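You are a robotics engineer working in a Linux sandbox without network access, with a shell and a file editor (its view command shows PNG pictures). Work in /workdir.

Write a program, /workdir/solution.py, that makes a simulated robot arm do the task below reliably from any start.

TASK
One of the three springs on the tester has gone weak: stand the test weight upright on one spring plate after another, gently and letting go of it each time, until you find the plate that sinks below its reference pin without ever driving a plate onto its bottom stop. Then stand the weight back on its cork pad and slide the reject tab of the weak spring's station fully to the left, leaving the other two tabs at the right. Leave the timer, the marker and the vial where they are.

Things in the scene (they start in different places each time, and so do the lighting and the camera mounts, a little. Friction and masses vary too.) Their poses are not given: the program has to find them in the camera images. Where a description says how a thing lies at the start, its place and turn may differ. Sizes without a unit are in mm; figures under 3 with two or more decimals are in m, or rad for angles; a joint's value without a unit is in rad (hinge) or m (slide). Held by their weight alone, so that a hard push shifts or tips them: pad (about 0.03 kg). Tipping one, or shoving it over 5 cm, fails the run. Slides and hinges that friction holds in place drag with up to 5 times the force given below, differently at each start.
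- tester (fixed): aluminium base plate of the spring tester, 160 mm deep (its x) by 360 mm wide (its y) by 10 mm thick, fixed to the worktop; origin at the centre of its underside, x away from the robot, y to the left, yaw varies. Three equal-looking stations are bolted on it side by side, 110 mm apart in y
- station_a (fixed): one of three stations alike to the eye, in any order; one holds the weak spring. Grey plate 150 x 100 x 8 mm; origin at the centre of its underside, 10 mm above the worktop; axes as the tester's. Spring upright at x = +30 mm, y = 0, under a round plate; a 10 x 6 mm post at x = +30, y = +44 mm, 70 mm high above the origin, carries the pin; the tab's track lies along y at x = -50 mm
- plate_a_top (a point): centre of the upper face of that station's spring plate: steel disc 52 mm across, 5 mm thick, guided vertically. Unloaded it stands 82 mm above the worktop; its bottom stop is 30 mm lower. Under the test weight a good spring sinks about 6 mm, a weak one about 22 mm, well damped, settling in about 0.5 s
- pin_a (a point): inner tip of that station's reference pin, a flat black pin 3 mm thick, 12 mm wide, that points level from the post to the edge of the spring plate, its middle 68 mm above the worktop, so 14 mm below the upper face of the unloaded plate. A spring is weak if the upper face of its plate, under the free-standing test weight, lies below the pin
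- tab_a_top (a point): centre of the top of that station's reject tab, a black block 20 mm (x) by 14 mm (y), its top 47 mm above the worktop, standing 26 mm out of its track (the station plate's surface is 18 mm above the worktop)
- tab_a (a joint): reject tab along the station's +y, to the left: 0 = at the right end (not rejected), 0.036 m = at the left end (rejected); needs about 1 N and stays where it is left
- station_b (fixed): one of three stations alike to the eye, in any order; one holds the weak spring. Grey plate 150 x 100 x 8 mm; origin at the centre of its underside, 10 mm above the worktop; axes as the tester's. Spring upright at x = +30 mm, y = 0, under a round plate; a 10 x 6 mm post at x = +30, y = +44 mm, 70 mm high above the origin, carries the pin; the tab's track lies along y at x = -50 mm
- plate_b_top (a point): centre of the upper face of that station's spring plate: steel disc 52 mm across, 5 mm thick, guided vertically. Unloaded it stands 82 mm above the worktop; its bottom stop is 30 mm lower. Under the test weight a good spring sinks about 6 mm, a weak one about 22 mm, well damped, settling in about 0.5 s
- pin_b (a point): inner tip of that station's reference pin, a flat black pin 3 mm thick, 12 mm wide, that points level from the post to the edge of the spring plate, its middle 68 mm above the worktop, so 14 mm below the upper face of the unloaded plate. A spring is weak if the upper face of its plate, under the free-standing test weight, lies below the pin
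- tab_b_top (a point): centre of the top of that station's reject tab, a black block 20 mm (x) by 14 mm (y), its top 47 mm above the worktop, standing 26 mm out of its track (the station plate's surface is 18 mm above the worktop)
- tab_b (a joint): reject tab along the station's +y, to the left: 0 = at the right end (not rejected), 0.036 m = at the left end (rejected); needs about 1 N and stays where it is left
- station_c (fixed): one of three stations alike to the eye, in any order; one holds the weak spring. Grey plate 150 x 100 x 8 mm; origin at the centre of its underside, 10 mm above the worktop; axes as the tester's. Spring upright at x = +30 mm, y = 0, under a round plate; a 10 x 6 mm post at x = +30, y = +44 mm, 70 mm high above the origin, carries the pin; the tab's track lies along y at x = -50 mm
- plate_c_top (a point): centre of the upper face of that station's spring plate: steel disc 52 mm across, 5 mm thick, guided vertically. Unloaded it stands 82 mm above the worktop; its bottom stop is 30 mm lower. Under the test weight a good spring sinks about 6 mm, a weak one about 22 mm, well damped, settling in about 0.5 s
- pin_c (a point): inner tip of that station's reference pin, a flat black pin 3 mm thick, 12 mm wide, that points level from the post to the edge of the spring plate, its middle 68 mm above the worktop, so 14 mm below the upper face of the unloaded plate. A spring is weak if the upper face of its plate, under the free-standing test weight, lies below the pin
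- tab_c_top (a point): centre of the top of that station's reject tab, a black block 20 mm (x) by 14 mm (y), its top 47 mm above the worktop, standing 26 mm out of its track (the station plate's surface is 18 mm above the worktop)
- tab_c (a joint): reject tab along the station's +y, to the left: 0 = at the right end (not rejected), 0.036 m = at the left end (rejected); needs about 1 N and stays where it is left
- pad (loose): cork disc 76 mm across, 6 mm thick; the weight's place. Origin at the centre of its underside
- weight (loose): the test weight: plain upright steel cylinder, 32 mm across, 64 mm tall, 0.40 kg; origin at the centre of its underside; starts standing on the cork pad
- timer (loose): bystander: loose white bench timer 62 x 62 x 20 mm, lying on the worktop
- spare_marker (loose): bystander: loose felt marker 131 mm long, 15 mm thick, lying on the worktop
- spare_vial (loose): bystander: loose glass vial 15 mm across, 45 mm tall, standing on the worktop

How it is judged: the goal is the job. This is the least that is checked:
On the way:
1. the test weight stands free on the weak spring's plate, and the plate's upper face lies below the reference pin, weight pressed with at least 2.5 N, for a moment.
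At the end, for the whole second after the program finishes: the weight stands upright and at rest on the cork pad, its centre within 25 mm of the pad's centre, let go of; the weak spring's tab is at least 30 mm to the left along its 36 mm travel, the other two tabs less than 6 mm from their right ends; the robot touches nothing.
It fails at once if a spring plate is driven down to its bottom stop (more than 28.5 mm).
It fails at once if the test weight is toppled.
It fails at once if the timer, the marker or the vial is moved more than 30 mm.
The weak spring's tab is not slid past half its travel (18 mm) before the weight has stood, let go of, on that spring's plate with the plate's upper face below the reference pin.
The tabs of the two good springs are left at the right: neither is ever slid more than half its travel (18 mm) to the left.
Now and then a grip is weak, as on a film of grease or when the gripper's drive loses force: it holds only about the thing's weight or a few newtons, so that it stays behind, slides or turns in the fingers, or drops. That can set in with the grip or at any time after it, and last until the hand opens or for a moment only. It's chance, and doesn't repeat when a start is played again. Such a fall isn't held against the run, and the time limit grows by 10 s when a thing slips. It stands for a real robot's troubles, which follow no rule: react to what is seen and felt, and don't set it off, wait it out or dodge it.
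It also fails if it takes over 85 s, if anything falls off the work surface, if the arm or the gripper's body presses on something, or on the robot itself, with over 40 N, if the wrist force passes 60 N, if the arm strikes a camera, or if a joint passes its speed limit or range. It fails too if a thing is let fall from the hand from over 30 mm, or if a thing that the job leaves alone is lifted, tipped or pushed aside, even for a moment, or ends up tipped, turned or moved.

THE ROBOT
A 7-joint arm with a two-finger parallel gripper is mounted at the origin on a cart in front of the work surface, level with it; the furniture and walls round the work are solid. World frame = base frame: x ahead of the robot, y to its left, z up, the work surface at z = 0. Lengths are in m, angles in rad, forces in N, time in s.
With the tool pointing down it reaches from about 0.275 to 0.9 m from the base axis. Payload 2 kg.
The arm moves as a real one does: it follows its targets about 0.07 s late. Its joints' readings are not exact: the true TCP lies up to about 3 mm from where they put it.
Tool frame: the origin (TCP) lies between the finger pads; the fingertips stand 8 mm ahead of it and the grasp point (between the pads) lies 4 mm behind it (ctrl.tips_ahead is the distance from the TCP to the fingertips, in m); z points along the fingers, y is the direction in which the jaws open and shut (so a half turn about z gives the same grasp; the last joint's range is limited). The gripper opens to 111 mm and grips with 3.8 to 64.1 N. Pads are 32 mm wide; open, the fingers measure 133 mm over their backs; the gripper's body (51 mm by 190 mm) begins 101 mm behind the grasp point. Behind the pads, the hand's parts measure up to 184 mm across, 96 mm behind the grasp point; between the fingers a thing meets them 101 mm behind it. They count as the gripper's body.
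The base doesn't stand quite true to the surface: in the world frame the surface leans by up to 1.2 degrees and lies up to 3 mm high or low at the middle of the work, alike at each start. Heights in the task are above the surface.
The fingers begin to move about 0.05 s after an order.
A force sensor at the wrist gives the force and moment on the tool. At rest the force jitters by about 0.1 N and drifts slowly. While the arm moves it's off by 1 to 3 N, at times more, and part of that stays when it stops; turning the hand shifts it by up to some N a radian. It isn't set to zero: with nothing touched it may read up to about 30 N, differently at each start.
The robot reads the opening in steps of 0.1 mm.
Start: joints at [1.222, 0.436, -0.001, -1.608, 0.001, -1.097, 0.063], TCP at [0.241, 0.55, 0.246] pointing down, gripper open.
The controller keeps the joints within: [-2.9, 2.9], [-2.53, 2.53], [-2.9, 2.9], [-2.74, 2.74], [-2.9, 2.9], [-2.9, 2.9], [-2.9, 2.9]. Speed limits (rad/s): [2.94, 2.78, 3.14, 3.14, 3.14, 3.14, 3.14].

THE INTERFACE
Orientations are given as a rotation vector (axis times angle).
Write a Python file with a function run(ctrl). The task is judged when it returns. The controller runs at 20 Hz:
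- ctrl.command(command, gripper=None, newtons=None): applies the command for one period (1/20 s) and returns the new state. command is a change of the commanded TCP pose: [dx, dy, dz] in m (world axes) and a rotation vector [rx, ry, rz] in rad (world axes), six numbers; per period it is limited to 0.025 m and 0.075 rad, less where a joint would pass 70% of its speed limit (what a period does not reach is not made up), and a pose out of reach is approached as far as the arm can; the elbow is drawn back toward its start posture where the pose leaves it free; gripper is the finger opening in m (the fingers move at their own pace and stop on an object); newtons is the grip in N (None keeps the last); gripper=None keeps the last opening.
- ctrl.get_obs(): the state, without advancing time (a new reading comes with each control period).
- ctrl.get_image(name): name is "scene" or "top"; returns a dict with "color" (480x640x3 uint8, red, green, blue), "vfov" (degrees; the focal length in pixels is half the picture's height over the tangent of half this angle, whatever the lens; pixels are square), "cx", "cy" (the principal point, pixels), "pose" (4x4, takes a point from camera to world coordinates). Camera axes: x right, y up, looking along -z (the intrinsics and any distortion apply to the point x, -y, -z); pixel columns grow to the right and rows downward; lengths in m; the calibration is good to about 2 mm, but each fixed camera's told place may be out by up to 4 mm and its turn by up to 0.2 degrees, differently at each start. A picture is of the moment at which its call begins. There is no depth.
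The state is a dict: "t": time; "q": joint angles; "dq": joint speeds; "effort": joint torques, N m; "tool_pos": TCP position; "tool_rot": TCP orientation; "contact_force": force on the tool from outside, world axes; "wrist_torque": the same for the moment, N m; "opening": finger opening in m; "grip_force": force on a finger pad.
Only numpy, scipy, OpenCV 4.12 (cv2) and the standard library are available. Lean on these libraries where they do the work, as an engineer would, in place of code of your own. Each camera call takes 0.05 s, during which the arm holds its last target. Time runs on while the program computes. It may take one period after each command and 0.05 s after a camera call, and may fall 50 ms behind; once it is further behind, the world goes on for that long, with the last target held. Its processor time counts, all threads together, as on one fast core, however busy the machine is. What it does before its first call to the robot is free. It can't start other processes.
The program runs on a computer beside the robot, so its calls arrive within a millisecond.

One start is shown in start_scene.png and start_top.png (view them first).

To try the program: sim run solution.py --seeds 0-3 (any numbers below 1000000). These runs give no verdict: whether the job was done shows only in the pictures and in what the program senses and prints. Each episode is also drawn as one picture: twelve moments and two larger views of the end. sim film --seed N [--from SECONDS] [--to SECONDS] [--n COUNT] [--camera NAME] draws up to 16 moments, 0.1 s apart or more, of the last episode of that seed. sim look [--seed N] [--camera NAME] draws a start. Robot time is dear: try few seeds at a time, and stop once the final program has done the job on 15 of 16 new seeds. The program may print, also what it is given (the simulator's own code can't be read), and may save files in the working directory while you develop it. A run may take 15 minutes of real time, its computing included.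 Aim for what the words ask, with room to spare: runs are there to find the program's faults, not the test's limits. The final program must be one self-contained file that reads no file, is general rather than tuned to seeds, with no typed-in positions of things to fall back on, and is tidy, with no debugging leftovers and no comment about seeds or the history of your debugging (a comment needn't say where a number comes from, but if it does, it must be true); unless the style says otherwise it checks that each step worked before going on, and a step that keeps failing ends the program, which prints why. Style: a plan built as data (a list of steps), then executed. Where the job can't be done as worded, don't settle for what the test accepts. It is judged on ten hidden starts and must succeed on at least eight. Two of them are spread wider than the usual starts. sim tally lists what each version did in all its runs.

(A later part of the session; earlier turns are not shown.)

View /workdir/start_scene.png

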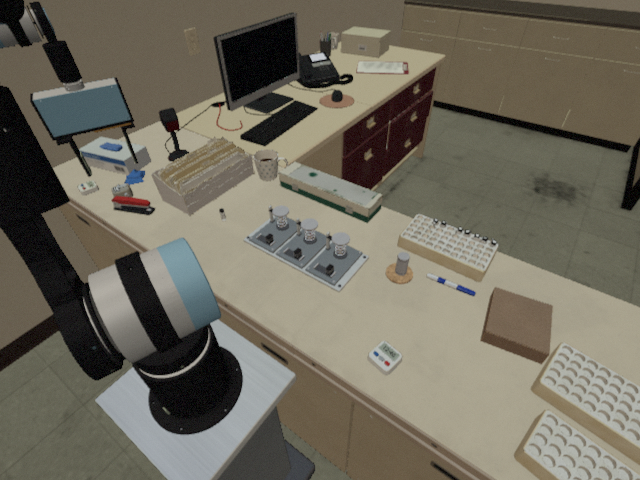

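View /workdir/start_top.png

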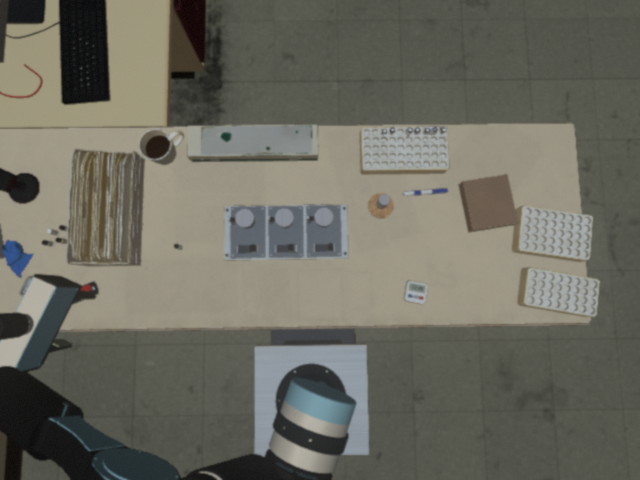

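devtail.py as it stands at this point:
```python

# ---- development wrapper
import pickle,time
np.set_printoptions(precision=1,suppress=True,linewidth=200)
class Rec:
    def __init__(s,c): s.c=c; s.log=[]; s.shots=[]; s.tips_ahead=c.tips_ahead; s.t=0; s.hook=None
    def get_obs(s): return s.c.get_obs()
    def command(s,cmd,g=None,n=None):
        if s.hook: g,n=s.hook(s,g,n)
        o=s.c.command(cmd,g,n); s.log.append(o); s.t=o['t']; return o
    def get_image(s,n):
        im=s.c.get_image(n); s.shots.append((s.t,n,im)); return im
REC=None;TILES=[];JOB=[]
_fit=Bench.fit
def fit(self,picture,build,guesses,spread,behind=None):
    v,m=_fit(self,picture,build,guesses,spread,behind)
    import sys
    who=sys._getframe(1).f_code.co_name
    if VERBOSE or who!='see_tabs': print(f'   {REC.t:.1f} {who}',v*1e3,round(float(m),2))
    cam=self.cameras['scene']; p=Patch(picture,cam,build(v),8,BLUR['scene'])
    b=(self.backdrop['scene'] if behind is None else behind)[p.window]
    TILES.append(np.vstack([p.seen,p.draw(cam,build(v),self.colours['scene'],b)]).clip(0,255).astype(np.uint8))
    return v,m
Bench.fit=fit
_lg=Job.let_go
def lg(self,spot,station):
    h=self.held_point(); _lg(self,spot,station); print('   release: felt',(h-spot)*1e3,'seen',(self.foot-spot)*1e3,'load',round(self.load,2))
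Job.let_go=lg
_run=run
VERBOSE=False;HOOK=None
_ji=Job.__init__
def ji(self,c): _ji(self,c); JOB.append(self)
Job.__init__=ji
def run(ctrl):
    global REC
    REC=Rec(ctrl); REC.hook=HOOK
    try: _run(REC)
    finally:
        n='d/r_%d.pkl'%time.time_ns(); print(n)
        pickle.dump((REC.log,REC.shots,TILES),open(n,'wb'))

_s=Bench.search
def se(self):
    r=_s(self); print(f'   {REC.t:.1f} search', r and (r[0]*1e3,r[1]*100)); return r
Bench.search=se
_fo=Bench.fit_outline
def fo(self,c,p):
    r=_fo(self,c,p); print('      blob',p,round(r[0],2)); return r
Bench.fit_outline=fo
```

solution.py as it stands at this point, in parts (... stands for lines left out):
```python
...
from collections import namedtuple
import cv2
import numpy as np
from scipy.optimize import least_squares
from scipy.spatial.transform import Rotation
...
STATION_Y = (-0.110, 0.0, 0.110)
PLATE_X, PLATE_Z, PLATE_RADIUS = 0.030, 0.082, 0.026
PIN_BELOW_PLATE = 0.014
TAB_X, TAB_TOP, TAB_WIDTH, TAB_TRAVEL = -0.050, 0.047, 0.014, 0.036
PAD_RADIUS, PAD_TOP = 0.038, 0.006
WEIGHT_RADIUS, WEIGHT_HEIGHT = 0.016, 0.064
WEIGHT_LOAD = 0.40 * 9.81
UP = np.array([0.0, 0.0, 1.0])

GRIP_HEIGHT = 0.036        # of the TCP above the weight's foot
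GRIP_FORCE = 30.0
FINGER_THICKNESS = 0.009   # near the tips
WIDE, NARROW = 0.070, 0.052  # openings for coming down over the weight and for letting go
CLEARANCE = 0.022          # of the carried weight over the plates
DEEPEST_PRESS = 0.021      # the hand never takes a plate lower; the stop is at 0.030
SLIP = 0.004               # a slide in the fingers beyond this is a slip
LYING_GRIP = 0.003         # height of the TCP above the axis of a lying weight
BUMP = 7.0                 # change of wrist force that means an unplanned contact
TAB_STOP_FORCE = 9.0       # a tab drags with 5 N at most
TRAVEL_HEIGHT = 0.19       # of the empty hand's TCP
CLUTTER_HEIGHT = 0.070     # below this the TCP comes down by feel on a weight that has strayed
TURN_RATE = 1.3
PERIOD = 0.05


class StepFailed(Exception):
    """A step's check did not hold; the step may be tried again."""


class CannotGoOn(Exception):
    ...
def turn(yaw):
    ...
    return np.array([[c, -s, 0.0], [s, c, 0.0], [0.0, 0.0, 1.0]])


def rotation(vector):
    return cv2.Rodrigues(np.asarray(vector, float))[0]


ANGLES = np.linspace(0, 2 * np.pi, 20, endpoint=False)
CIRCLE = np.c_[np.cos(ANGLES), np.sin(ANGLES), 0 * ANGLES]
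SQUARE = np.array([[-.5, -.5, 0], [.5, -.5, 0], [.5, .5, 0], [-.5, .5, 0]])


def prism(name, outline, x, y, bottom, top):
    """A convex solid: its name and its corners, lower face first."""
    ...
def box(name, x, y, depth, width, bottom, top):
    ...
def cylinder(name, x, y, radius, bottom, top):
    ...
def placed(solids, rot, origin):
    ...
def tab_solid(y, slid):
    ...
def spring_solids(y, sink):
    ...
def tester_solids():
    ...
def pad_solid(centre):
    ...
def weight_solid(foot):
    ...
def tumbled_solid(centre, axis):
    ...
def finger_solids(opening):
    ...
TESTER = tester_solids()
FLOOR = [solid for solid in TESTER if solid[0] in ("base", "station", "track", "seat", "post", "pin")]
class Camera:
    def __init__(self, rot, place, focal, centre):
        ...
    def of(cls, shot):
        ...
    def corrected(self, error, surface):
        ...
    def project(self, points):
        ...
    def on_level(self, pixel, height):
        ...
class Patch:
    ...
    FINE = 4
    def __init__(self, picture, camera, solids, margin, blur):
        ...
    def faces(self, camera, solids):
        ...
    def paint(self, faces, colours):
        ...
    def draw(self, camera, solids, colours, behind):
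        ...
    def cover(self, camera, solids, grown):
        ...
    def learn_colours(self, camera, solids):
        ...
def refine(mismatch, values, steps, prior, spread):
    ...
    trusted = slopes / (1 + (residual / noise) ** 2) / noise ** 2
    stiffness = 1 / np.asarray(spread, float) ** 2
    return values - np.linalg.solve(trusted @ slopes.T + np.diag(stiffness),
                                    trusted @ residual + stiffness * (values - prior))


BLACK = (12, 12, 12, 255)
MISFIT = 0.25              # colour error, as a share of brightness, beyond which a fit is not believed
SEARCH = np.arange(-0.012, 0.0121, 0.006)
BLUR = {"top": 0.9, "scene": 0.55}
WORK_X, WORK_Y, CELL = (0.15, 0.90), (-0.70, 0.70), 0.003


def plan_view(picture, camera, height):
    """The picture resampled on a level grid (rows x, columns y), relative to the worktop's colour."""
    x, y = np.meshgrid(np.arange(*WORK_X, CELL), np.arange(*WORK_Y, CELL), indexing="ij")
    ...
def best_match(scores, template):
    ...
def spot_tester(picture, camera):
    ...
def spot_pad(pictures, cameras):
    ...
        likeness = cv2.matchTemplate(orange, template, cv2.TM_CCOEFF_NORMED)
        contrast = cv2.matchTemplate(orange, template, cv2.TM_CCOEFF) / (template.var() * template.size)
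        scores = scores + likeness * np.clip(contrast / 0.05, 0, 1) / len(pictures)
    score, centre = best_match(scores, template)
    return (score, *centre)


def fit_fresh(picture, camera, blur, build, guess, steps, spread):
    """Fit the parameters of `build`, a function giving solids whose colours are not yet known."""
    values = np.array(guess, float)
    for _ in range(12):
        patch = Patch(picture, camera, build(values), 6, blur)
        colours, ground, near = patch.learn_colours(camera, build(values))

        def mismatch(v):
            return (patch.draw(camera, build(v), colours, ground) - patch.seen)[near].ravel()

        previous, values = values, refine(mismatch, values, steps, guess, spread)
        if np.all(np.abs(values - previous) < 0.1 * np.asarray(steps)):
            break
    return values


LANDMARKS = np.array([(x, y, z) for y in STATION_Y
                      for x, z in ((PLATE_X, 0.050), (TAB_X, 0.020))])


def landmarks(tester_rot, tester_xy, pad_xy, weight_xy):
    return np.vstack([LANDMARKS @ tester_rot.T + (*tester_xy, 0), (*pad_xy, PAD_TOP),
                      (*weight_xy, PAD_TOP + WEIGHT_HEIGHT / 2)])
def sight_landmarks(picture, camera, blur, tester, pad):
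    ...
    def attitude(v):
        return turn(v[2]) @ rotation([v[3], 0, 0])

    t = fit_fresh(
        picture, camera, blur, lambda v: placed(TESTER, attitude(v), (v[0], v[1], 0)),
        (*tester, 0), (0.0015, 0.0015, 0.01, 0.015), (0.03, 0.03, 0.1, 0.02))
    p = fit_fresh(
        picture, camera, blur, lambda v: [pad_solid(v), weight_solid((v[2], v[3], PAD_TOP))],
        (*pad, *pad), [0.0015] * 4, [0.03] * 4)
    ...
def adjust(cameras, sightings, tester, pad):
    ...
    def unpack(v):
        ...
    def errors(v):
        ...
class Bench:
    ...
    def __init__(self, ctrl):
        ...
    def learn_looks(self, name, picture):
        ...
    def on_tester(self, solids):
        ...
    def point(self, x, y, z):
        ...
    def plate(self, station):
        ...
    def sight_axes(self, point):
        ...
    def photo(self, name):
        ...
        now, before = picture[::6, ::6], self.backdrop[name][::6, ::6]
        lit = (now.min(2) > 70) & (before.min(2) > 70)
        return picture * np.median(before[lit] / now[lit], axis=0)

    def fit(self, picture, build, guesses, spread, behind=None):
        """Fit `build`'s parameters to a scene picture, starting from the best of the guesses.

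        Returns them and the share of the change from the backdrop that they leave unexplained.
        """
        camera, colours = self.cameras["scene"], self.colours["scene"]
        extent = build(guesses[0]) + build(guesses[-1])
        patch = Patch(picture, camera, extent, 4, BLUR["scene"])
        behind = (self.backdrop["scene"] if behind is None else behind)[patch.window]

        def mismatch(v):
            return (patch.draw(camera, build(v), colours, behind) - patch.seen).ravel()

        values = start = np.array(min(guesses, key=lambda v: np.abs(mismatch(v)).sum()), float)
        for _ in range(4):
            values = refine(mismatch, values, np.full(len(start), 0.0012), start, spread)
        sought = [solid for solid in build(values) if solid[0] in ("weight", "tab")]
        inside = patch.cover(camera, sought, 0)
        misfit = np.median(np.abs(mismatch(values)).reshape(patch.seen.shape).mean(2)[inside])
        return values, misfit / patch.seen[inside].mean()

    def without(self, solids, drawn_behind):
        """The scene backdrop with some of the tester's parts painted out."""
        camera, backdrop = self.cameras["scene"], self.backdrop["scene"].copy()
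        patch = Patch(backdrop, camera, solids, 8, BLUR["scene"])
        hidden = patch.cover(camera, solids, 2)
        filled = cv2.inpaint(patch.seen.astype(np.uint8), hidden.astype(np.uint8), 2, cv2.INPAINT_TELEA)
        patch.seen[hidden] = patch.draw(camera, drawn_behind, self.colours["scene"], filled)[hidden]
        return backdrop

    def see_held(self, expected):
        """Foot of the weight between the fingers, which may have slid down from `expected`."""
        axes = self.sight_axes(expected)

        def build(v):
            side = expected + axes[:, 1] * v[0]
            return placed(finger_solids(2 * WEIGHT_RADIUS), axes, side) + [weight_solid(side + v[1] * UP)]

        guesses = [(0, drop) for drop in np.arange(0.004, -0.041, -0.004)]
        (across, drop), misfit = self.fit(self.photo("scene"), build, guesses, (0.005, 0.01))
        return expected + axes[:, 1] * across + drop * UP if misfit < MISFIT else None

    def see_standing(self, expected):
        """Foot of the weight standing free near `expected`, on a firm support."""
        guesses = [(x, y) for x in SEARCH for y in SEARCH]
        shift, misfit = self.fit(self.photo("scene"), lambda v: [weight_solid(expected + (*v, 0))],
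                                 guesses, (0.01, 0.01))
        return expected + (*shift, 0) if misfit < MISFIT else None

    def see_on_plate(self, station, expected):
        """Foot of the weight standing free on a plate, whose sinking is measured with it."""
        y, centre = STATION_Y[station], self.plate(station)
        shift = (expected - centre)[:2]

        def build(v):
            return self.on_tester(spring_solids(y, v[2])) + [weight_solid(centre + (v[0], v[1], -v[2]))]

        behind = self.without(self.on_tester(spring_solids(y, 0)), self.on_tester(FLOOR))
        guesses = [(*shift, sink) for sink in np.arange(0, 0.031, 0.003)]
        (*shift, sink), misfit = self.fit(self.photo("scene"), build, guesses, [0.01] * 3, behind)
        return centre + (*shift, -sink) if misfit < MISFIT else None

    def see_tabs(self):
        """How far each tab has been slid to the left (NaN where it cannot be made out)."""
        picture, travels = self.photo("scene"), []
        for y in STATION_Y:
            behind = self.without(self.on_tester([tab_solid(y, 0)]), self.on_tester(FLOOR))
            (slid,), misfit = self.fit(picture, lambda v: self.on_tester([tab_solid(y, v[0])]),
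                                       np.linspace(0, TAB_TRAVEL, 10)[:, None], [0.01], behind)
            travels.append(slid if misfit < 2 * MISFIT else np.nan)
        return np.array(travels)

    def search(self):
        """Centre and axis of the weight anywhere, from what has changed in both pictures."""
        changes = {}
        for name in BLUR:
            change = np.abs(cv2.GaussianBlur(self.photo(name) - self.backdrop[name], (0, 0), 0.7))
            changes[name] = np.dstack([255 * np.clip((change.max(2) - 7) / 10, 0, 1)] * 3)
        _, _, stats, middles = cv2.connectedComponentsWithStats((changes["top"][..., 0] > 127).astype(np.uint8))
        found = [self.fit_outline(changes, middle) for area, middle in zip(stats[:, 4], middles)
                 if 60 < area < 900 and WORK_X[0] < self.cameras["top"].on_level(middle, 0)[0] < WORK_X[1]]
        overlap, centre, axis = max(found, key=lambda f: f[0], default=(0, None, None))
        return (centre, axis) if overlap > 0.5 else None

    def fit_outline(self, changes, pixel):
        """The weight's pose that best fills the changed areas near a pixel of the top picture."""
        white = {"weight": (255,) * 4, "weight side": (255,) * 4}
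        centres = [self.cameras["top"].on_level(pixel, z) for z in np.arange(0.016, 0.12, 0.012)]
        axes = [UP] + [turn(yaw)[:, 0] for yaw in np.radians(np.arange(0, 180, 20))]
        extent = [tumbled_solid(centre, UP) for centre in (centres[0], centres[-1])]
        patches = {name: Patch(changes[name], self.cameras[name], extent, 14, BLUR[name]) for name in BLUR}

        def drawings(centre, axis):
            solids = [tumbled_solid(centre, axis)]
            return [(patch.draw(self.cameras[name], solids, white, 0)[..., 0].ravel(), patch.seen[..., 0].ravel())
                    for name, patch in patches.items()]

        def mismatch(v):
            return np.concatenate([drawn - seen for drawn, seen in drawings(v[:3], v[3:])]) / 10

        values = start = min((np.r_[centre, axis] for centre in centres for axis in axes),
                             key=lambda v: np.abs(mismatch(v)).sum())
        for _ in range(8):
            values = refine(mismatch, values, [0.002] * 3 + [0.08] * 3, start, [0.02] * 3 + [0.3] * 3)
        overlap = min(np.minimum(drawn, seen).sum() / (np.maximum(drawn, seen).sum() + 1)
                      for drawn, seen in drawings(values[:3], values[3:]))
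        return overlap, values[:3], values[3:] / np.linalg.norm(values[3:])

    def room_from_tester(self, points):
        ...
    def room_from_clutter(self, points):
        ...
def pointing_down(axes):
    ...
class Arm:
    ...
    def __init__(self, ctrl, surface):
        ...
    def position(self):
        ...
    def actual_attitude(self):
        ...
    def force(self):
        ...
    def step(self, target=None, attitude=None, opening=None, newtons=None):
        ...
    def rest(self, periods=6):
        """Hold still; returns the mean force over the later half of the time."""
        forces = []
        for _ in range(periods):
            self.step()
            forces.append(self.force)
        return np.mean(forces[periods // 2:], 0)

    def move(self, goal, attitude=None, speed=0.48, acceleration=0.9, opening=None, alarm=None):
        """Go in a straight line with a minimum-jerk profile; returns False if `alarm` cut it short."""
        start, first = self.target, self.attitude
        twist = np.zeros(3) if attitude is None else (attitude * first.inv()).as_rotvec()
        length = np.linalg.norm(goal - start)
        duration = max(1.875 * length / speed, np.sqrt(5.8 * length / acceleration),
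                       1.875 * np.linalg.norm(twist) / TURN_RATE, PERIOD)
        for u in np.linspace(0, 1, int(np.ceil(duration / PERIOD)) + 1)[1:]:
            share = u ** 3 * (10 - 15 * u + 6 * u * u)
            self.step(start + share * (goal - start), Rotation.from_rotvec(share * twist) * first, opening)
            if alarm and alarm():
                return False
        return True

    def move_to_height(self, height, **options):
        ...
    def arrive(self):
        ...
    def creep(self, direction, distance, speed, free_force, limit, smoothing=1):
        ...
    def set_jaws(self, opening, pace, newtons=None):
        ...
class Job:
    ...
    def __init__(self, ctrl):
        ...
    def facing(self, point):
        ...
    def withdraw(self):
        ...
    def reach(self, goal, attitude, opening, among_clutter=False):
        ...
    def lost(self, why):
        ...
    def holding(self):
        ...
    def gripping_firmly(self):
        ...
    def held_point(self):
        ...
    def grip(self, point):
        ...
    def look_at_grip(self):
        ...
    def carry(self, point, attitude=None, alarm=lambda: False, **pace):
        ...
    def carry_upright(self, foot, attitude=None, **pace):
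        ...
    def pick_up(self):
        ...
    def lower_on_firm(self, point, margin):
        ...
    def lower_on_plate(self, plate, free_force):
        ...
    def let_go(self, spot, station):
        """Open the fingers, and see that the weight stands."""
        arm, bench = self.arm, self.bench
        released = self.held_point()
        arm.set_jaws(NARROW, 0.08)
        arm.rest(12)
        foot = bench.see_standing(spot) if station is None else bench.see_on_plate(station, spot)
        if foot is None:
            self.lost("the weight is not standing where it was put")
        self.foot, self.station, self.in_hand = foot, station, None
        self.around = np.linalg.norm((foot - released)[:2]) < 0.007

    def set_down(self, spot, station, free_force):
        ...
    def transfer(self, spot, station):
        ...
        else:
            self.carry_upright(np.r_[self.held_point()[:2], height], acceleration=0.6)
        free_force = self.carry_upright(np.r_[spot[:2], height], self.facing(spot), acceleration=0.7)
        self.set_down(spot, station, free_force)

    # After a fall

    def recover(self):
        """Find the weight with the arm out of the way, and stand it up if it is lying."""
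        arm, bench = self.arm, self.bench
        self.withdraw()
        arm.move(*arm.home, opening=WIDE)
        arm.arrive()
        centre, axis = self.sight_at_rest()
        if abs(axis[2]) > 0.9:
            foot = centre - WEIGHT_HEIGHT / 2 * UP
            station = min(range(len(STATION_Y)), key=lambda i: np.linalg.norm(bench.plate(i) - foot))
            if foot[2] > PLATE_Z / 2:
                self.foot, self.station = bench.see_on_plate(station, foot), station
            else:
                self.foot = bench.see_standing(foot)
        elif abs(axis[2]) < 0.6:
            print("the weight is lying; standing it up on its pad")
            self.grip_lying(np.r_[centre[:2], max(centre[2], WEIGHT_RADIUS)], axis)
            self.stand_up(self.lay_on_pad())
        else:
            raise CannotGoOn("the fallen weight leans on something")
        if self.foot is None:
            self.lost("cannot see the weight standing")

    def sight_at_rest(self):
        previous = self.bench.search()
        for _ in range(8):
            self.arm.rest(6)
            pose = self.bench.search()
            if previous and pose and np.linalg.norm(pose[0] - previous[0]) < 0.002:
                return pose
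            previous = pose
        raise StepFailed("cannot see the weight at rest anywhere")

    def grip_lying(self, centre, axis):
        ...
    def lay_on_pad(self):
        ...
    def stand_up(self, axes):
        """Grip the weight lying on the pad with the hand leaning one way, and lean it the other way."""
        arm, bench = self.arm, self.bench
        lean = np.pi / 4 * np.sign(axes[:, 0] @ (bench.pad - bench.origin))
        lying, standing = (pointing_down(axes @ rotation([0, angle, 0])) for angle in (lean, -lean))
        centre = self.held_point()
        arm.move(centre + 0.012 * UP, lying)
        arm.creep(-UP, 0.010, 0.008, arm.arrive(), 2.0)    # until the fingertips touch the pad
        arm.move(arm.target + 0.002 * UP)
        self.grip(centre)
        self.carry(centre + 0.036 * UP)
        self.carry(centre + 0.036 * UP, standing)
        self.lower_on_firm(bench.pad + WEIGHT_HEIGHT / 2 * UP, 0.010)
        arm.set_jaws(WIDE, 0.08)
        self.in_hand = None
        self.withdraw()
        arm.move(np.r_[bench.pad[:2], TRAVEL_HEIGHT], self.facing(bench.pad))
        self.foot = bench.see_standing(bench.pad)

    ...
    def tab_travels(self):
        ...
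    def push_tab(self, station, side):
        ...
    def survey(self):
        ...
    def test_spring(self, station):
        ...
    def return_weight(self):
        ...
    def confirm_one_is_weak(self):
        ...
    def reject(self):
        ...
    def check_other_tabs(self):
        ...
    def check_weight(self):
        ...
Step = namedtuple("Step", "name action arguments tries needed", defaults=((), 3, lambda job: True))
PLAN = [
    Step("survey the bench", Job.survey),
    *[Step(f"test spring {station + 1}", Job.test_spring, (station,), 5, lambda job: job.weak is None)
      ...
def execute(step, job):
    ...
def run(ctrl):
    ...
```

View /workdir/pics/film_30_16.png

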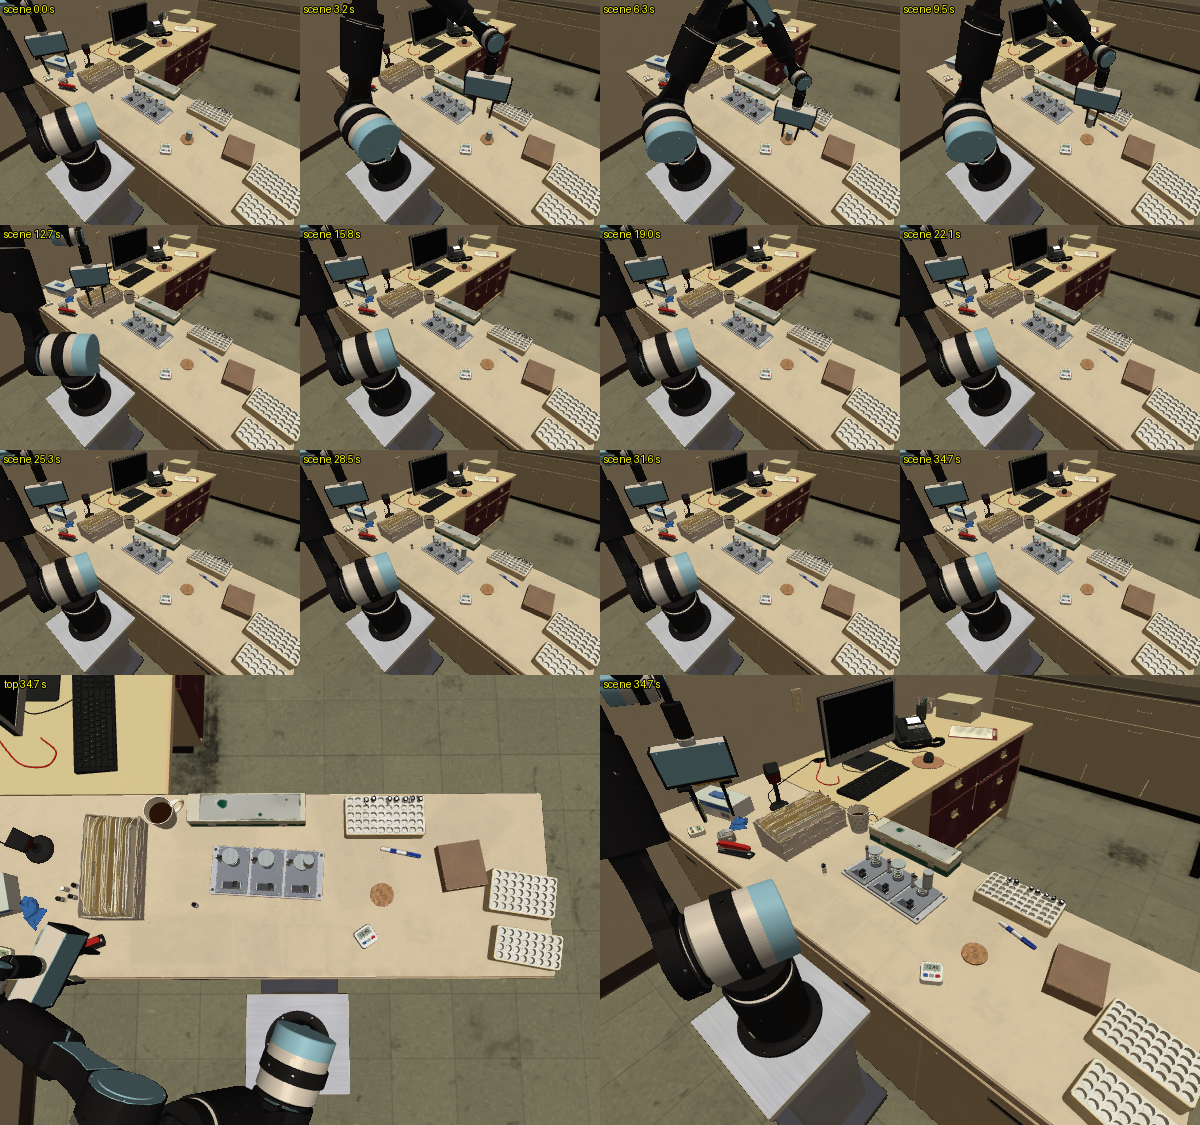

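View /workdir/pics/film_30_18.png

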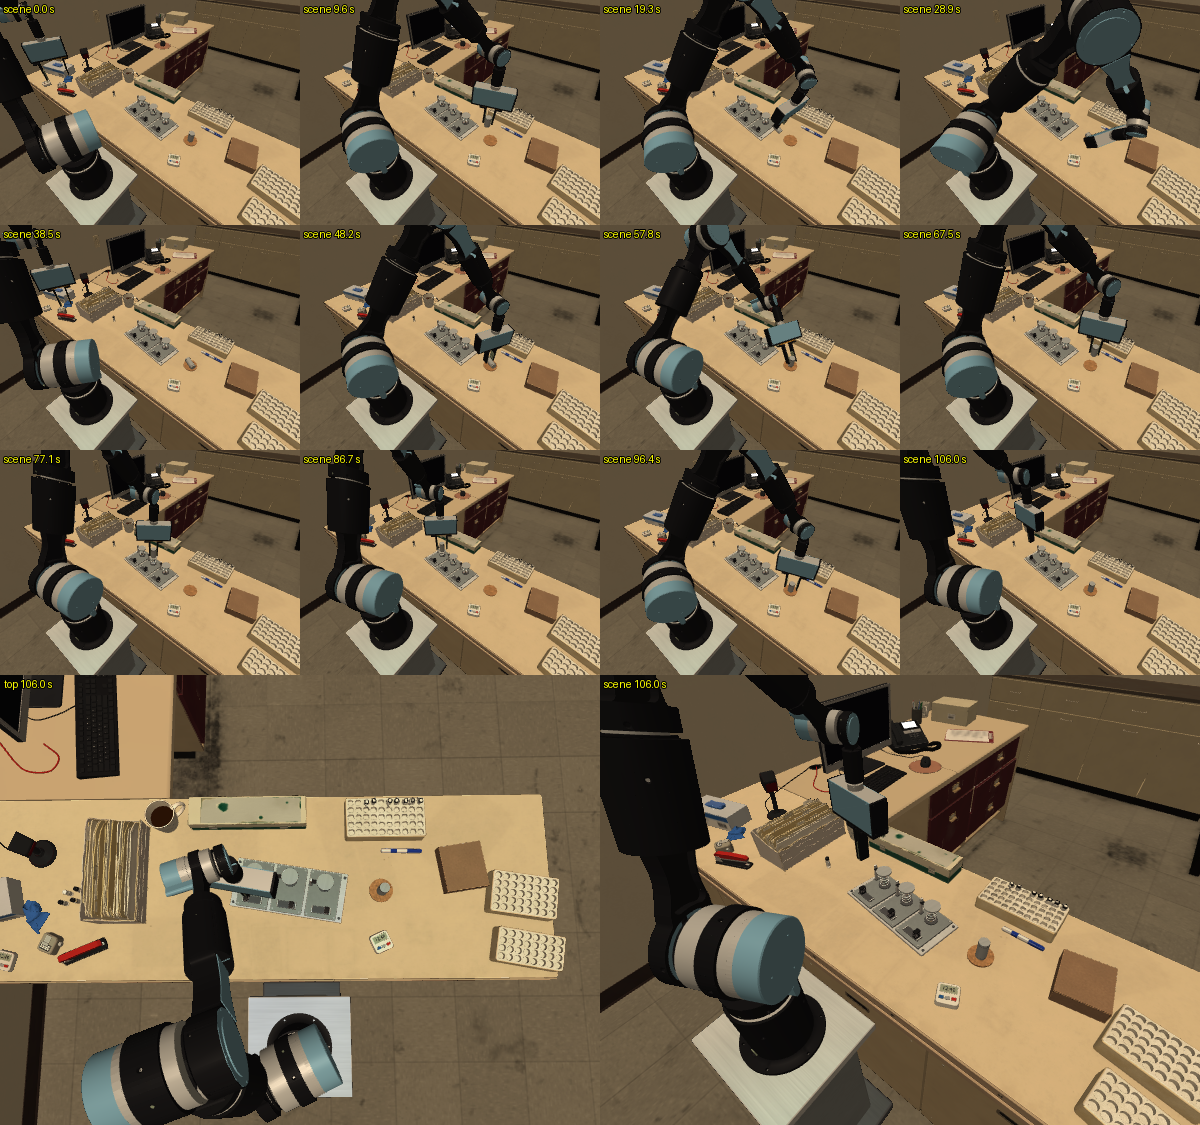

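```bash
cd /workdir; python3 - <<'E'
s=open('solution.py').read()
def rep(a,b,n=1):
    global s
    assert s.count(a)==n,(s.count(a),a)
    s=s.replace(a,b)
def between(a,b,new):
    global s
    i=s.index(a); j=s.index(b,i); s=s[:i]+new+s[j:]
rep('''        Returns them and the share of the change from the backdrop that they leave unexplained.
''','''        Returns them, and the colour error on the weight or tab as a share of the error without it.
''')
between("        misfit = np.median(","    def without",'''        error = np.abs(mismatch(values)).reshape(patch.seen.shape)[inside].sum()
        return values, error / (np.abs(behind - patch.seen)[inside].sum() + 1)

''')
rep("MISFIT = 0.25              # colour error, as a share of brightness, beyond which a fit is not believed","MISFIT = 0.6               # a fit that leaves more of the colour error than this is not believed")
rep("misfit < 2 * MISFIT","misfit < MISFIT")
rep("SEARCH = np.arange(-0.012, 0.0121, 0.006)\n","NEARBY = [(x, y) for x in np.linspace(-0.018, 0.018, 7) for y in np.linspace(-0.018, 0.018, 7)]\n")
rep('''        guesses = [(x, y) for x in SEARCH for y in SEARCH]
''','')
rep("                                 guesses, (0.01, 0.01))","                                 NEARBY, (0.01, 0.01))")
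rep("def see_on_plate(self, station, expected):","def see_on_plate(self, station):")
rep("        shift = (expected - centre)[:2]\n","")
rep("guesses = [(*shift, sink) for sink in np.arange(0, 0.031, 0.003)]","guesses = [(*shift, sink) for sink in (0.006, PIN_BELOW_PLATE, 0.022) for shift in NEARBY]")
rep("bench.see_on_plate(station, spot)","bench.see_on_plate(station)")
rep("extent = build(guesses[0]) + build(guesses[-1])","extent = [solid for guess in guesses for solid in build(guess)]")
rep("if overlap > 0.5 else","if overlap > 0.35 else")
between("    def recover(self)","    def sight_at_rest",'''    def recover(self):
        """Find the weight again, and stand it up if it is lying."""
        arm, bench = self.arm, self.bench
        self.withdraw()
        arm.rest()
        for station in range(len(STATION_Y)):
            foot = bench.see_on_plate(station)
            if foot is not None and foot[2] < PLATE_Z - 0.003:
                self.foot, self.station = foot, station
                return
        arm.move(*arm.home, opening=WIDE)
        arm.arrive()
        centre, axis = self.sight_at_rest()
        if abs(axis[2]) > 0.9 and centre[2] < PLATE_Z:
            self.foot = bench.see_standing(centre - WEIGHT_HEIGHT / 2 * UP)
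        elif abs(axis[2]) < 0.6 and centre[2] < PLATE_Z - 0.020:
            print("the weight is lying; standing it up on its pad")
            self.grip_lying(np.r_[centre[:2], max(centre[2], WEIGHT_RADIUS)], axis)
            self.stand_up(self.lay_on_pad())
        else:
            raise CannotGoOn("the fallen weight leans on or lies on top of something")
        if self.foot is None:
            self.lost("cannot see the weight standing")

''')
rep("for _ in range(8):\n            self.arm.rest(6)","for _ in range(5):\n            self.arm.rest(6)")
rep("speed=0.48, acceleration=0.9, opening=None, alarm=None):","speed=0.48, acceleration=0.9, turn_rate=1.3,\n             opening=None, alarm=None):")
rep("/ TURN_RATE,","/ turn_rate,")
rep("TURN_RATE = 1.3\n","")
rep("arm.move(centre + 0.012 * UP, lying)","arm.move(centre + 0.012 * UP, lying, turn_rate=0.8)")
rep("self.carry(centre + 0.036 * UP, standing)\n","self.carry(centre + 0.036 * UP, standing, turn_rate=1.0)\n        arm.arrive()\n")
rep("WIDE, NARROW = 0.070, 0.052","WIDE, NARROW = 0.064, 0.052")
open('solution.py','w').write(s)
t=open('devtail.py').read().replace("(REC.log,REC.shots,TILES)","(REC.log,REC.shots[:30],TILES)")
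open('devtail.py','w').write(t)
E
cat > t3.py <<'E'
# offline: capture range of the survey fits, and the fit test's verdict where there is no weight
import pickle,glob
from solution import *
np.set_printoptions(precision=1,suppress=True,linewidth=200)
rng=np.random.default_rng(0)
class Fake:
    def get_image(s,n): return s.cur[n]
_fit=Bench.fit; M=[]
def fit(*a):
    v,m=_fit(*a); M.append(round(float(m),2)); return v,m
Bench.fit=fit
for f in sorted(glob.glob('d/r_*'))+sorted(glob.glob('d/p_*')):
    try: d=pickle.load(open(f,'rb'))
    except Exception: continue
    sh={n:d[n][0] for n in BLUR} if isinstance(d,dict) else {n:im for _,n,im in d[1][:4]}
    c=Fake(); c.cur=sh; b=Bench(c)
    pics={n:sh[n]['color'].astype(np.float32) for n in sh}; cams={n:Camera.of(sh[n]) for n in sh}
    s,*T=spot_tester(pics['top'],cams['top']); ps,*P=spot_pad(pics,cams)
    worst=0
    for n in BLUR:
        ref=sight_landmarks(pics[n],cams[n],BLUR[n],T,P)
        for k in range(3):
            a=rng.uniform(0,6.3); u=np.array([np.cos(a),np.sin(a)])
            got=sight_landmarks(pics[n],cams[n],BLUR[n],T+np.r_[0.008*u,0.03],P+0.012*u)
            worst=max(worst,np.abs(got-ref).max())
    M.clear(); [b.see_on_plate(i) for i in range(3)]; b.see_tabs(); b.see_standing(b.pad)
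    print(round(s,2),round(ps,2),'worst px',round(worst,2),b.origin[:2]*1e3,b.pad[:2]*1e3,round(np.linalg.norm(b.weight-b.pad)*1e3),M)
E
python3 t3.py
```

```text
0.9 0.7 worst px 0.15 [456.5 169.3] [ 463.7 -283.2] 9 [1.49, 1.65, 1.71, 0.25, 0.2, 0.26, 0.12]
0.86 0.67 worst px 0.14 [538.7  82.8] [ 555.4 -370.7] 7 [1.67, 2.16, 1.34, 0.26, 0.26, 0.3, 0.13]
0.82 0.74 worst px 4.6 [564.8  68.1] [ 479.9 -313.1] 10 [2.15, 1.87, 1.81, 0.22, 0.25, 0.26, 0.12]
0.86 0.71 worst px 9.82 [542.  113.3] [ 542.7 -196.1] 10 [1.46, 2.07, 1.37, 0.19, 0.2, 0.27, 0.12]
0.83 0.76 worst px 4.45 [522.6   5.2] [ 537.1 -276.1] 4 [1.64, 1.77, 1.38, 0.22, 0.25, 0.26, 0.12]
0.88 0.77 worst px 1.6 [547.   90.4] [ 536.3 -222.1] 9 [1.7, 1.51, 1.88, 0.2, 0.3, 0.22, 0.12]
0.87 0.79 worst px 4.1 [549.1  13.8] [ 445.7 -236.5] 8 [1.85, 1.7, 1.58, 0.24, 0.24, 0.27, 0.14]
0.8 0.76 worst px 5.51 [475.8  84.5] [ 471.1 -317.8] 7 [1.5, 1.6, 1.65, 0.27, 0.25, 0.26, 0.1]
0.88 0.72 worst px 0.08 [528.3  39.4] [ 445.1 -301.1] 10 [1.15, 1.21, 1.81, 0.2, 0.17, 0.22, 0.17]
0.84 0.7 worst px 0.78 [553.6  14.1] [ 410.5 -239.7] 7 [1.43, 1.91, 1.46, 0.28, 0.29, 0.28, 0.15]
0.86 0.77 worst px 1.3 [492.6  85. ] [ 400.2 -402.8] 1 [2.89, 2.64, 2.38, 0.27, 0.32, 0.29, 0.25]
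0.84 0.68 worst px 6.25 [499.8  91.7] [ 435.5 -299.2] 9 [1.34, 2.07, 1.99, 0.24, 0.25, 0.32, 0.17]
0.87 0.77 worst px 1.46 [538.2  45.7] [ 495.6 -347.1] 1 [1.92, 1.17, 1.13, 0.2, 0.2, 0.2, 0.19]
0.8 0.7 worst px 4.74 [528.6 191.1] [ 555.7 -295.5] 11 [3.28, 2.57, 2.26, 0.28, 0.57, 0.44, 0.14]
0.84 0.68 worst px 4.54 [499.8  91.7] [ 435.5 -299.2] 9 [1.34, 2.07, 1.99, 0.24, 0.25, 0.32, 0.17]
0.85 0.77 worst px 0.05 [511.1  29.2] [ 383.1 -412.5] 5 [1.47, 1.46, 1.67, 0.28, 0.24, 0.24, 0.17]
0.85 0.64 worst px 1.35 [523.  193.1] [ 457.4 -398.9] 6 [2.58, 2.02, 6.51, 0.26, 0.32, 0.4, 0.21]
0.87 0.7 worst px 4.06 [486.5  30.6] [ 483.1 -263.8] 1 [1.29, 1.45, 2.12, 0.26, 0.24, 0.28, 0.13]
0.87 0.61 worst px 2.61 [523.9  95.9] [ 386.2 -414. ] 10 [1.91, 2.17, 1.89, 0.24, 0.28, 0.25, 0.22]
0.9 0.7 worst px 0.1 [456.5 169.2] [ 463.6 -283.3] 9 [1.5, 1.67, 1.73, 0.25, 0.2, 0.27, 0.12]
0.82 0.74 worst px 4.56 [564.8  68.1] [ 479.9 -313.1] 10 [2.2, 1.89, 2.04, 0.21, 0.25, 0.26, 0.12]
0.86 0.67 worst px 1.5 [538.7  82.9] [ 555.4 -370.6] 7 [1.65, 2.13, 1.34, 0.27, 0.26, 0.32, 0.13]
0.76 0.71 worst px 4.13 [528.2  84.4] [ 469.9 -249.7] 8 [1.43, 2.08, 1.33, 0.2, 0.22, 0.24, 0.1]
0.87 0.79 worst px 12.73 [549.2  13.8] [ 445.7 -236.5] 8 [1.86, 1.8, 1.6, 0.25, 0.26, 0.29, 0.14]
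0.86 0.71 worst px 5.29 [542.  113.3] [ 542.7 -196.1] 10 [1.45, 2.02, 1.36, 0.21, 0.2, 0.28, 0.12]
0.83 0.76 worst px 4.43 [522.6   5.2] [ 537.2 -276.1] 4 [1.62, 1.77, 2.89, 0.22, 0.25, 0.26, 0.12]
0.88 0.77 worst px 4.36 [547.   90.4] [ 536.3 -222.2] 9 [1.68, 1.52, 1.81, 0.21, 0.3, 0.22, 0.12]
```

```bash
cd /workdir; python3 - <<'E'
s=open('solution.py').read()
def rep(a,b,n=1):
    global s
    assert s.count(a)==n,(s.count(a),a)
    s=s.replace(a,b)
def between(a,b,new):
    global s
    i=s.index(a); j=s.index(b,i); s=s[:i]+new+s[j:]
between("def fit_fresh","LANDMARKS =",'''def fit_fresh(picture, camera, blur, build, guesses, steps, spread):
    """Fit the parameters of `build`, a function giving solids whose colours are not yet known.

    Starts from the best of the guesses on a smoothed picture, and finishes on the sharp one.
    """
    extent = [solid for guess in guesses for solid in build(guess)]
    smooth = Patch(cv2.GaussianBlur(picture, (0, 0), 1.5), camera, extent, 8, np.hypot(blur, 1.5))
    sharp = Patch(picture, camera, extent, 8, blur)

    def error(v):
        colours, ground, _ = smooth.learn_colours(camera, build(v))
        return np.abs(smooth.draw(camera, build(v), colours, ground) - smooth.seen).sum()

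    values = start = np.array(min(guesses, key=error), float)
    for patch in [smooth] * 6 + [sharp] * 6:
        colours, ground, near = patch.learn_colours(camera, build(values))

        def mismatch(v):
            return (patch.draw(camera, build(v), colours, ground) - patch.seen)[near].ravel()

        values = refine(mismatch, values, steps, start, spread)
    return values


''')
rep("(*tester, 0), (0.0015,","[(tester[0] + x, tester[1] + y, tester[2], 0) for x, y in grid(0.008, 3)],\n        (0.0015,")
rep("        (*pad, *pad), [0.0015] * 4","        [(*(pad + shift), *(pad + shift + off)) for shift in grid(0.008, 3) for off in grid(0.014, 3)],\n        [0.0015] * 4")
rep("NEARBY = [(x, y) for x in np.linspace(-0.018, 0.018, 7) for y in np.linspace(-0.018, 0.018, 7)]\n","NEARBY = grid(0.018, 7)\n")
rep('''ANGLES = np''','''def grid(reach, count):
    """Level shifts of up to `reach` either way, `count` by `count` of them."""
    line = np.linspace(-reach, reach, count)
    return np.array([(x, y) for x in line for y in line])


ANGLES = np''')
rep("MISFIT = 0.6 ","MISFIT = 0.75")
open('solution.py','w').write(s)
E
sed -i 's/c=Fake(); c.cur=sh; b=Bench(c)/import time; t=time.process_time(); c=Fake(); c.cur=sh; b=Bench(c); t=time.process_time()-t/; s/print(round(s,2)/print(round(t,2),round(s,2)/' t3.py; OMP_NUM_THREADS=1 python3 t3.py
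```

```text
1.05 0.9 0.7 worst px 0.02 [456.5 169.3] [ 463.6 -283.2] 9 [1.49, 1.64, 1.72, 0.25, 0.21, 0.27, 0.12]
1.01 0.86 0.67 worst px 0.04 [538.7  82.9] [ 555.6 -370.6] 7 [1.64, 2.14, 1.32, 0.26, 0.26, 0.3, 0.13]
0.97 0.82 0.74 worst px 0.03 [564.7  68. ] [ 480.  -313.1] 10 [2.15, 1.87, 2.04, 0.22, 0.25, 0.26, 0.12]
0.96 0.86 0.71 worst px 0.02 [542.  113.3] [ 542.8 -196.1] 10 [1.45, 2.07, 1.37, 0.19, 0.21, 0.28, 0.12]
1.08 0.83 0.76 worst px 0.03 [522.6   5.2] [ 537.1 -276.1] 4 [1.63, 1.75, 1.37, 0.22, 0.25, 0.25, 0.12]
0.96 0.88 0.77 worst px 0.02 [547.1  90.5] [ 536.5 -222.1] 9 [1.7, 1.49, 1.84, 0.19, 0.29, 0.24, 0.12]
1.02 0.87 0.79 worst px 1.6 [548.8  13.9] [ 443.6 -237.3] 7 [1.8, 1.69, 1.56, 0.21, 0.24, 0.3, 0.14]
1.0 0.8 0.76 worst px 8.97 [475.8  84.5] [ 471.1 -317.8] 7 [1.5, 1.61, 1.68, 0.26, 0.24, 0.25, 0.1]
1.0 0.88 0.72 worst px 0.03 [528.3  39.4] [ 445.3 -301. ] 10 [1.14, 1.2, 1.81, 0.2, 0.19, 0.23, 0.17]
0.97 0.84 0.7 worst px 0.04 [553.7  17. ] [ 411.4 -237.3] 12 [1.44, 2.3, 1.59, 0.23, 0.25, 0.27, 0.1]
1.08 0.86 0.77 worst px 1.01 [492.5  84.9] [ 400.1 -402.8] 1 [2.88, 2.65, 2.37, 0.27, 0.31, 0.29, 0.25]
1.03 0.84 0.68 worst px 0.02 [499.7  91.6] [ 435.5 -299.3] 9 [1.35, 2.06, 1.94, 0.22, 0.24, 0.3, 0.17]
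1.06 0.87 0.77 worst px 0.03 [538.2  45.8] [ 495.6 -347. ] 1 [1.92, 1.18, 1.14, 0.22, 0.2, 0.19, 0.19]
0.94 0.8 0.7 worst px 0.04 [528.6 191.1] [ 555.9 -295.4] 11 [3.4, 2.55, 2.26, 0.26, 0.57, 0.44, 0.14]
1.01 0.84 0.68 worst px 0.02 [499.7  91.6] [ 435.5 -299.3] 9 [1.35, 2.06, 1.94, 0.22, 0.24, 0.3, 0.17]
1.0 0.85 0.77 worst px 6.95 [511.   29.1] [ 383.1 -412.5] 6 [1.48, 1.48, 1.72, 0.28, 0.25, 0.25, 0.17]
1.0 0.85 0.64 worst px 0.03 [522.7 192.9] [ 457.1 -398.8] 6 [2.58, 2.02, 6.71, 0.27, 0.32, 0.39, 0.21]
1.06 0.87 0.7 worst px 0.05 [486.5  30.6] [ 483.2 -263.8] 1 [1.3, 1.48, 2.1, 0.25, 0.23, 0.29, 0.13]
1.05 0.87 0.61 worst px 0.34 [523.7  95.8] [ 385.8 -414. ] 10 [1.91, 2.18, 1.86, 0.24, 0.28, 0.25, 0.22]
1.06 0.9 0.7 worst px 0.04 [456.5 169.3] [ 463.6 -283.2] 9 [1.5, 1.67, 1.74, 0.25, 0.2, 0.28, 0.11]
1.02 0.82 0.74 worst px 1.26 [564.7  68. ] [ 479.9 -313.1] 10 [2.18, 1.88, 2.04, 0.21, 0.24, 0.26, 0.12]
0.99 0.86 0.67 worst px 1.62 [538.7  82.9] [ 555.7 -370.7] 7 [1.66, 2.13, 1.34, 0.27, 0.26, 0.32, 0.13]
1.11 0.76 0.71 worst px 0.36 [528.2  84.5] [ 470.  -249.7] 8 [1.44, 2.08, 1.34, 0.2, 0.23, 0.24, 0.1]
1.0 0.87 0.79 worst px 1.48 [548.9  13.9] [ 443.8 -237.2] 7 [1.84, 1.71, 1.58, 0.22, 0.24, 0.3, 0.14]
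0.96 0.86 0.71 worst px 0.02 [542.  113.3] [ 542.8 -196.1] 10 [1.47, 2.05, 1.37, 0.23, 0.21, 0.28, 0.12]
1.07 0.83 0.76 worst px 0.03 [522.6   5.2] [ 537.2 -276.1] 4 [1.61, 1.73, 1.37, 0.22, 0.24, 0.25, 0.12]
1.0 0.88 0.77 worst px 1.43 [547.1  90.5] [ 536.5 -222.2] 9 [1.7, 1.52, 1.9, 0.2, 0.29, 0.24, 0.12]
```

```bash
cd /workdir; cat > t4.py <<'E'
import pickle,glob
from solution import *
np.set_printoptions(precision=2,suppress=True,linewidth=200)
class Fake:
    def get_image(s,n): return s.cur[n]
R={}
for f in sorted(glob.glob('d/r_*'))+sorted(glob.glob('d/p_*'))[:4]:
    try: d=pickle.load(open(f,'rb'))
    except Exception: continue
    sh={n:d[n][0] for n in BLUR} if isinstance(d,dict) else {n:im for _,n,im in d[1][:4]}
    c=Fake(); c.cur=sh; b=Bench(c)
    for n in BLUR:
      for so in ([pad_solid(b.pad), weight_solid(b.weight)], b.on_tester(TESTER)):
        col,g,_=Patch(sh[n]['color'].astype(np.float32),b.cameras[n],so,8,BLUR[n]).learn_colours(b.cameras[n],so)
        for k,v in col.items(): R.setdefault((k,n),[]).append(np.array(v[:3])/g)
for k in sorted(R): print(k,np.median(R[k],0),np.std(R[k],0))
E
python3 t4.py
```

```text
('base', 'scene') [0.98 1.05 1.19] [0.04 0.04 0.05]
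('base', 'top') [0.93 1.04 1.26] [0.05 0.06 0.09]
('base side', 'scene') [0.77 0.77 0.79] [0.04 0.04 0.05]
('base side', 'top') [0.7  0.53 0.3 ] [0.09 0.11 0.16]
('pad', 'scene') [0.89 0.76 0.65] [0.05 0.04 0.04]
('pad', 'top') [0.86 0.7  0.59] [0.06 0.04 0.04]
('pad side', 'scene') [0.64 0.54 0.47] [0.06 0.08 0.09]
('pad side', 'top') [0.6  0.69 0.78] [0.1  0.1  0.11]
('pin', 'scene') [0.38 0.36 0.37] [0.05 0.05 0.05]
('pin', 'top') [0.34 0.34 0.41] [0.06 0.06 0.06]
('pin side', 'scene') [0. 0. 0.] [0.06 0.06 0.06]
('pin side', 'top') [0. 0. 0.] [0.09 0.08 0.08]
('plate', 'scene') [0.84 0.9  1.04] [0.03 0.05 0.06]
('plate', 'top') [0.81 0.91 1.11] [0.04 0.05 0.07]
('plate side', 'scene') [0.6  0.61 0.67] [0.03 0.04 0.05]
('plate side', 'top') [0.16 0.12 0.15] [0.09 0.09 0.11]
('post', 'scene') [1.04 1.1  1.22] [0.04 0.04 0.05]
('post', 'top') [0.97 1.1  1.33] [0.06 0.06 0.1 ]
('post side', 'scene') [0.59 0.6  0.64] [0.05 0.05 0.06]
('post side', 'top') [0.37 0.4  0.46] [0.05 0.05 0.06]
('seat', 'scene') [0.33 0.38 0.46] [0.06 0.06 0.05]
('seat', 'top') [0.28 0.34 0.46] [0.05 0.05 0.06]
('seat side', 'scene') [0.28 0.29 0.31] [0.08 0.08 0.08]
('seat side', 'top') [0.32 0.37 0.36] [0.15 0.17 0.22]
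('spring', 'scene') [1. 1. 1.] [0. 0. 0.]
('spring', 'top') [1. 1. 1.] [0. 0. 0.]
('spring side', 'scene') [0.66 0.69 0.78] [0.03 0.03 0.04]
('spring side', 'top') [0.85 0.9  1.05] [0.16 0.17 0.17]
('station', 'scene') [0.7  0.76 0.87] [0.04 0.04 0.04]
('station', 'top') [0.62 0.72 0.89] [0.03 0.04 0.05]
('station side', 'scene') [0.6  0.64 0.7 ] [0.05 0.05 0.05]
('station side', 'top') [0.84 0.9  0.98] [0.13 0.14 0.16]
('tab', 'scene') [0.22 0.23 0.28] [0.08 0.08 0.07]
('tab', 'top') [0.28 0.31 0.34] [0.07 0.07 0.07]
('tab side', 'scene') [0.28 0.28 0.32] [0.07 0.07 0.07]
('tab side', 'top') [0.55 0.58 0.68] [0.05 0.04 0.06]
('track', 'scene') [0.41 0.45 0.54] [0.05 0.04 0.04]
('track', 'top') [0.37 0.45 0.55] [0.04 0.04 0.04]
('track side', 'scene') [0.83 0.89 1.01] [0.1  0.11 0.11]
('track side', 'top') [1.49 1.62 1.98] [0.11 0.08 0.1 ]
('weight', 'scene') [0.85 0.92 1.04] [0.03 0.04 0.04]
('weight', 'top') [0.8  0.89 1.1 ] [0.04 0.04 0.06]
('weight side', 'scene') [0.5  0.51 0.55] [0.05 0.05 0.06]
('weight side', 'top') [0.39 0.4  0.45] [0.05 0.05 0.06]
```

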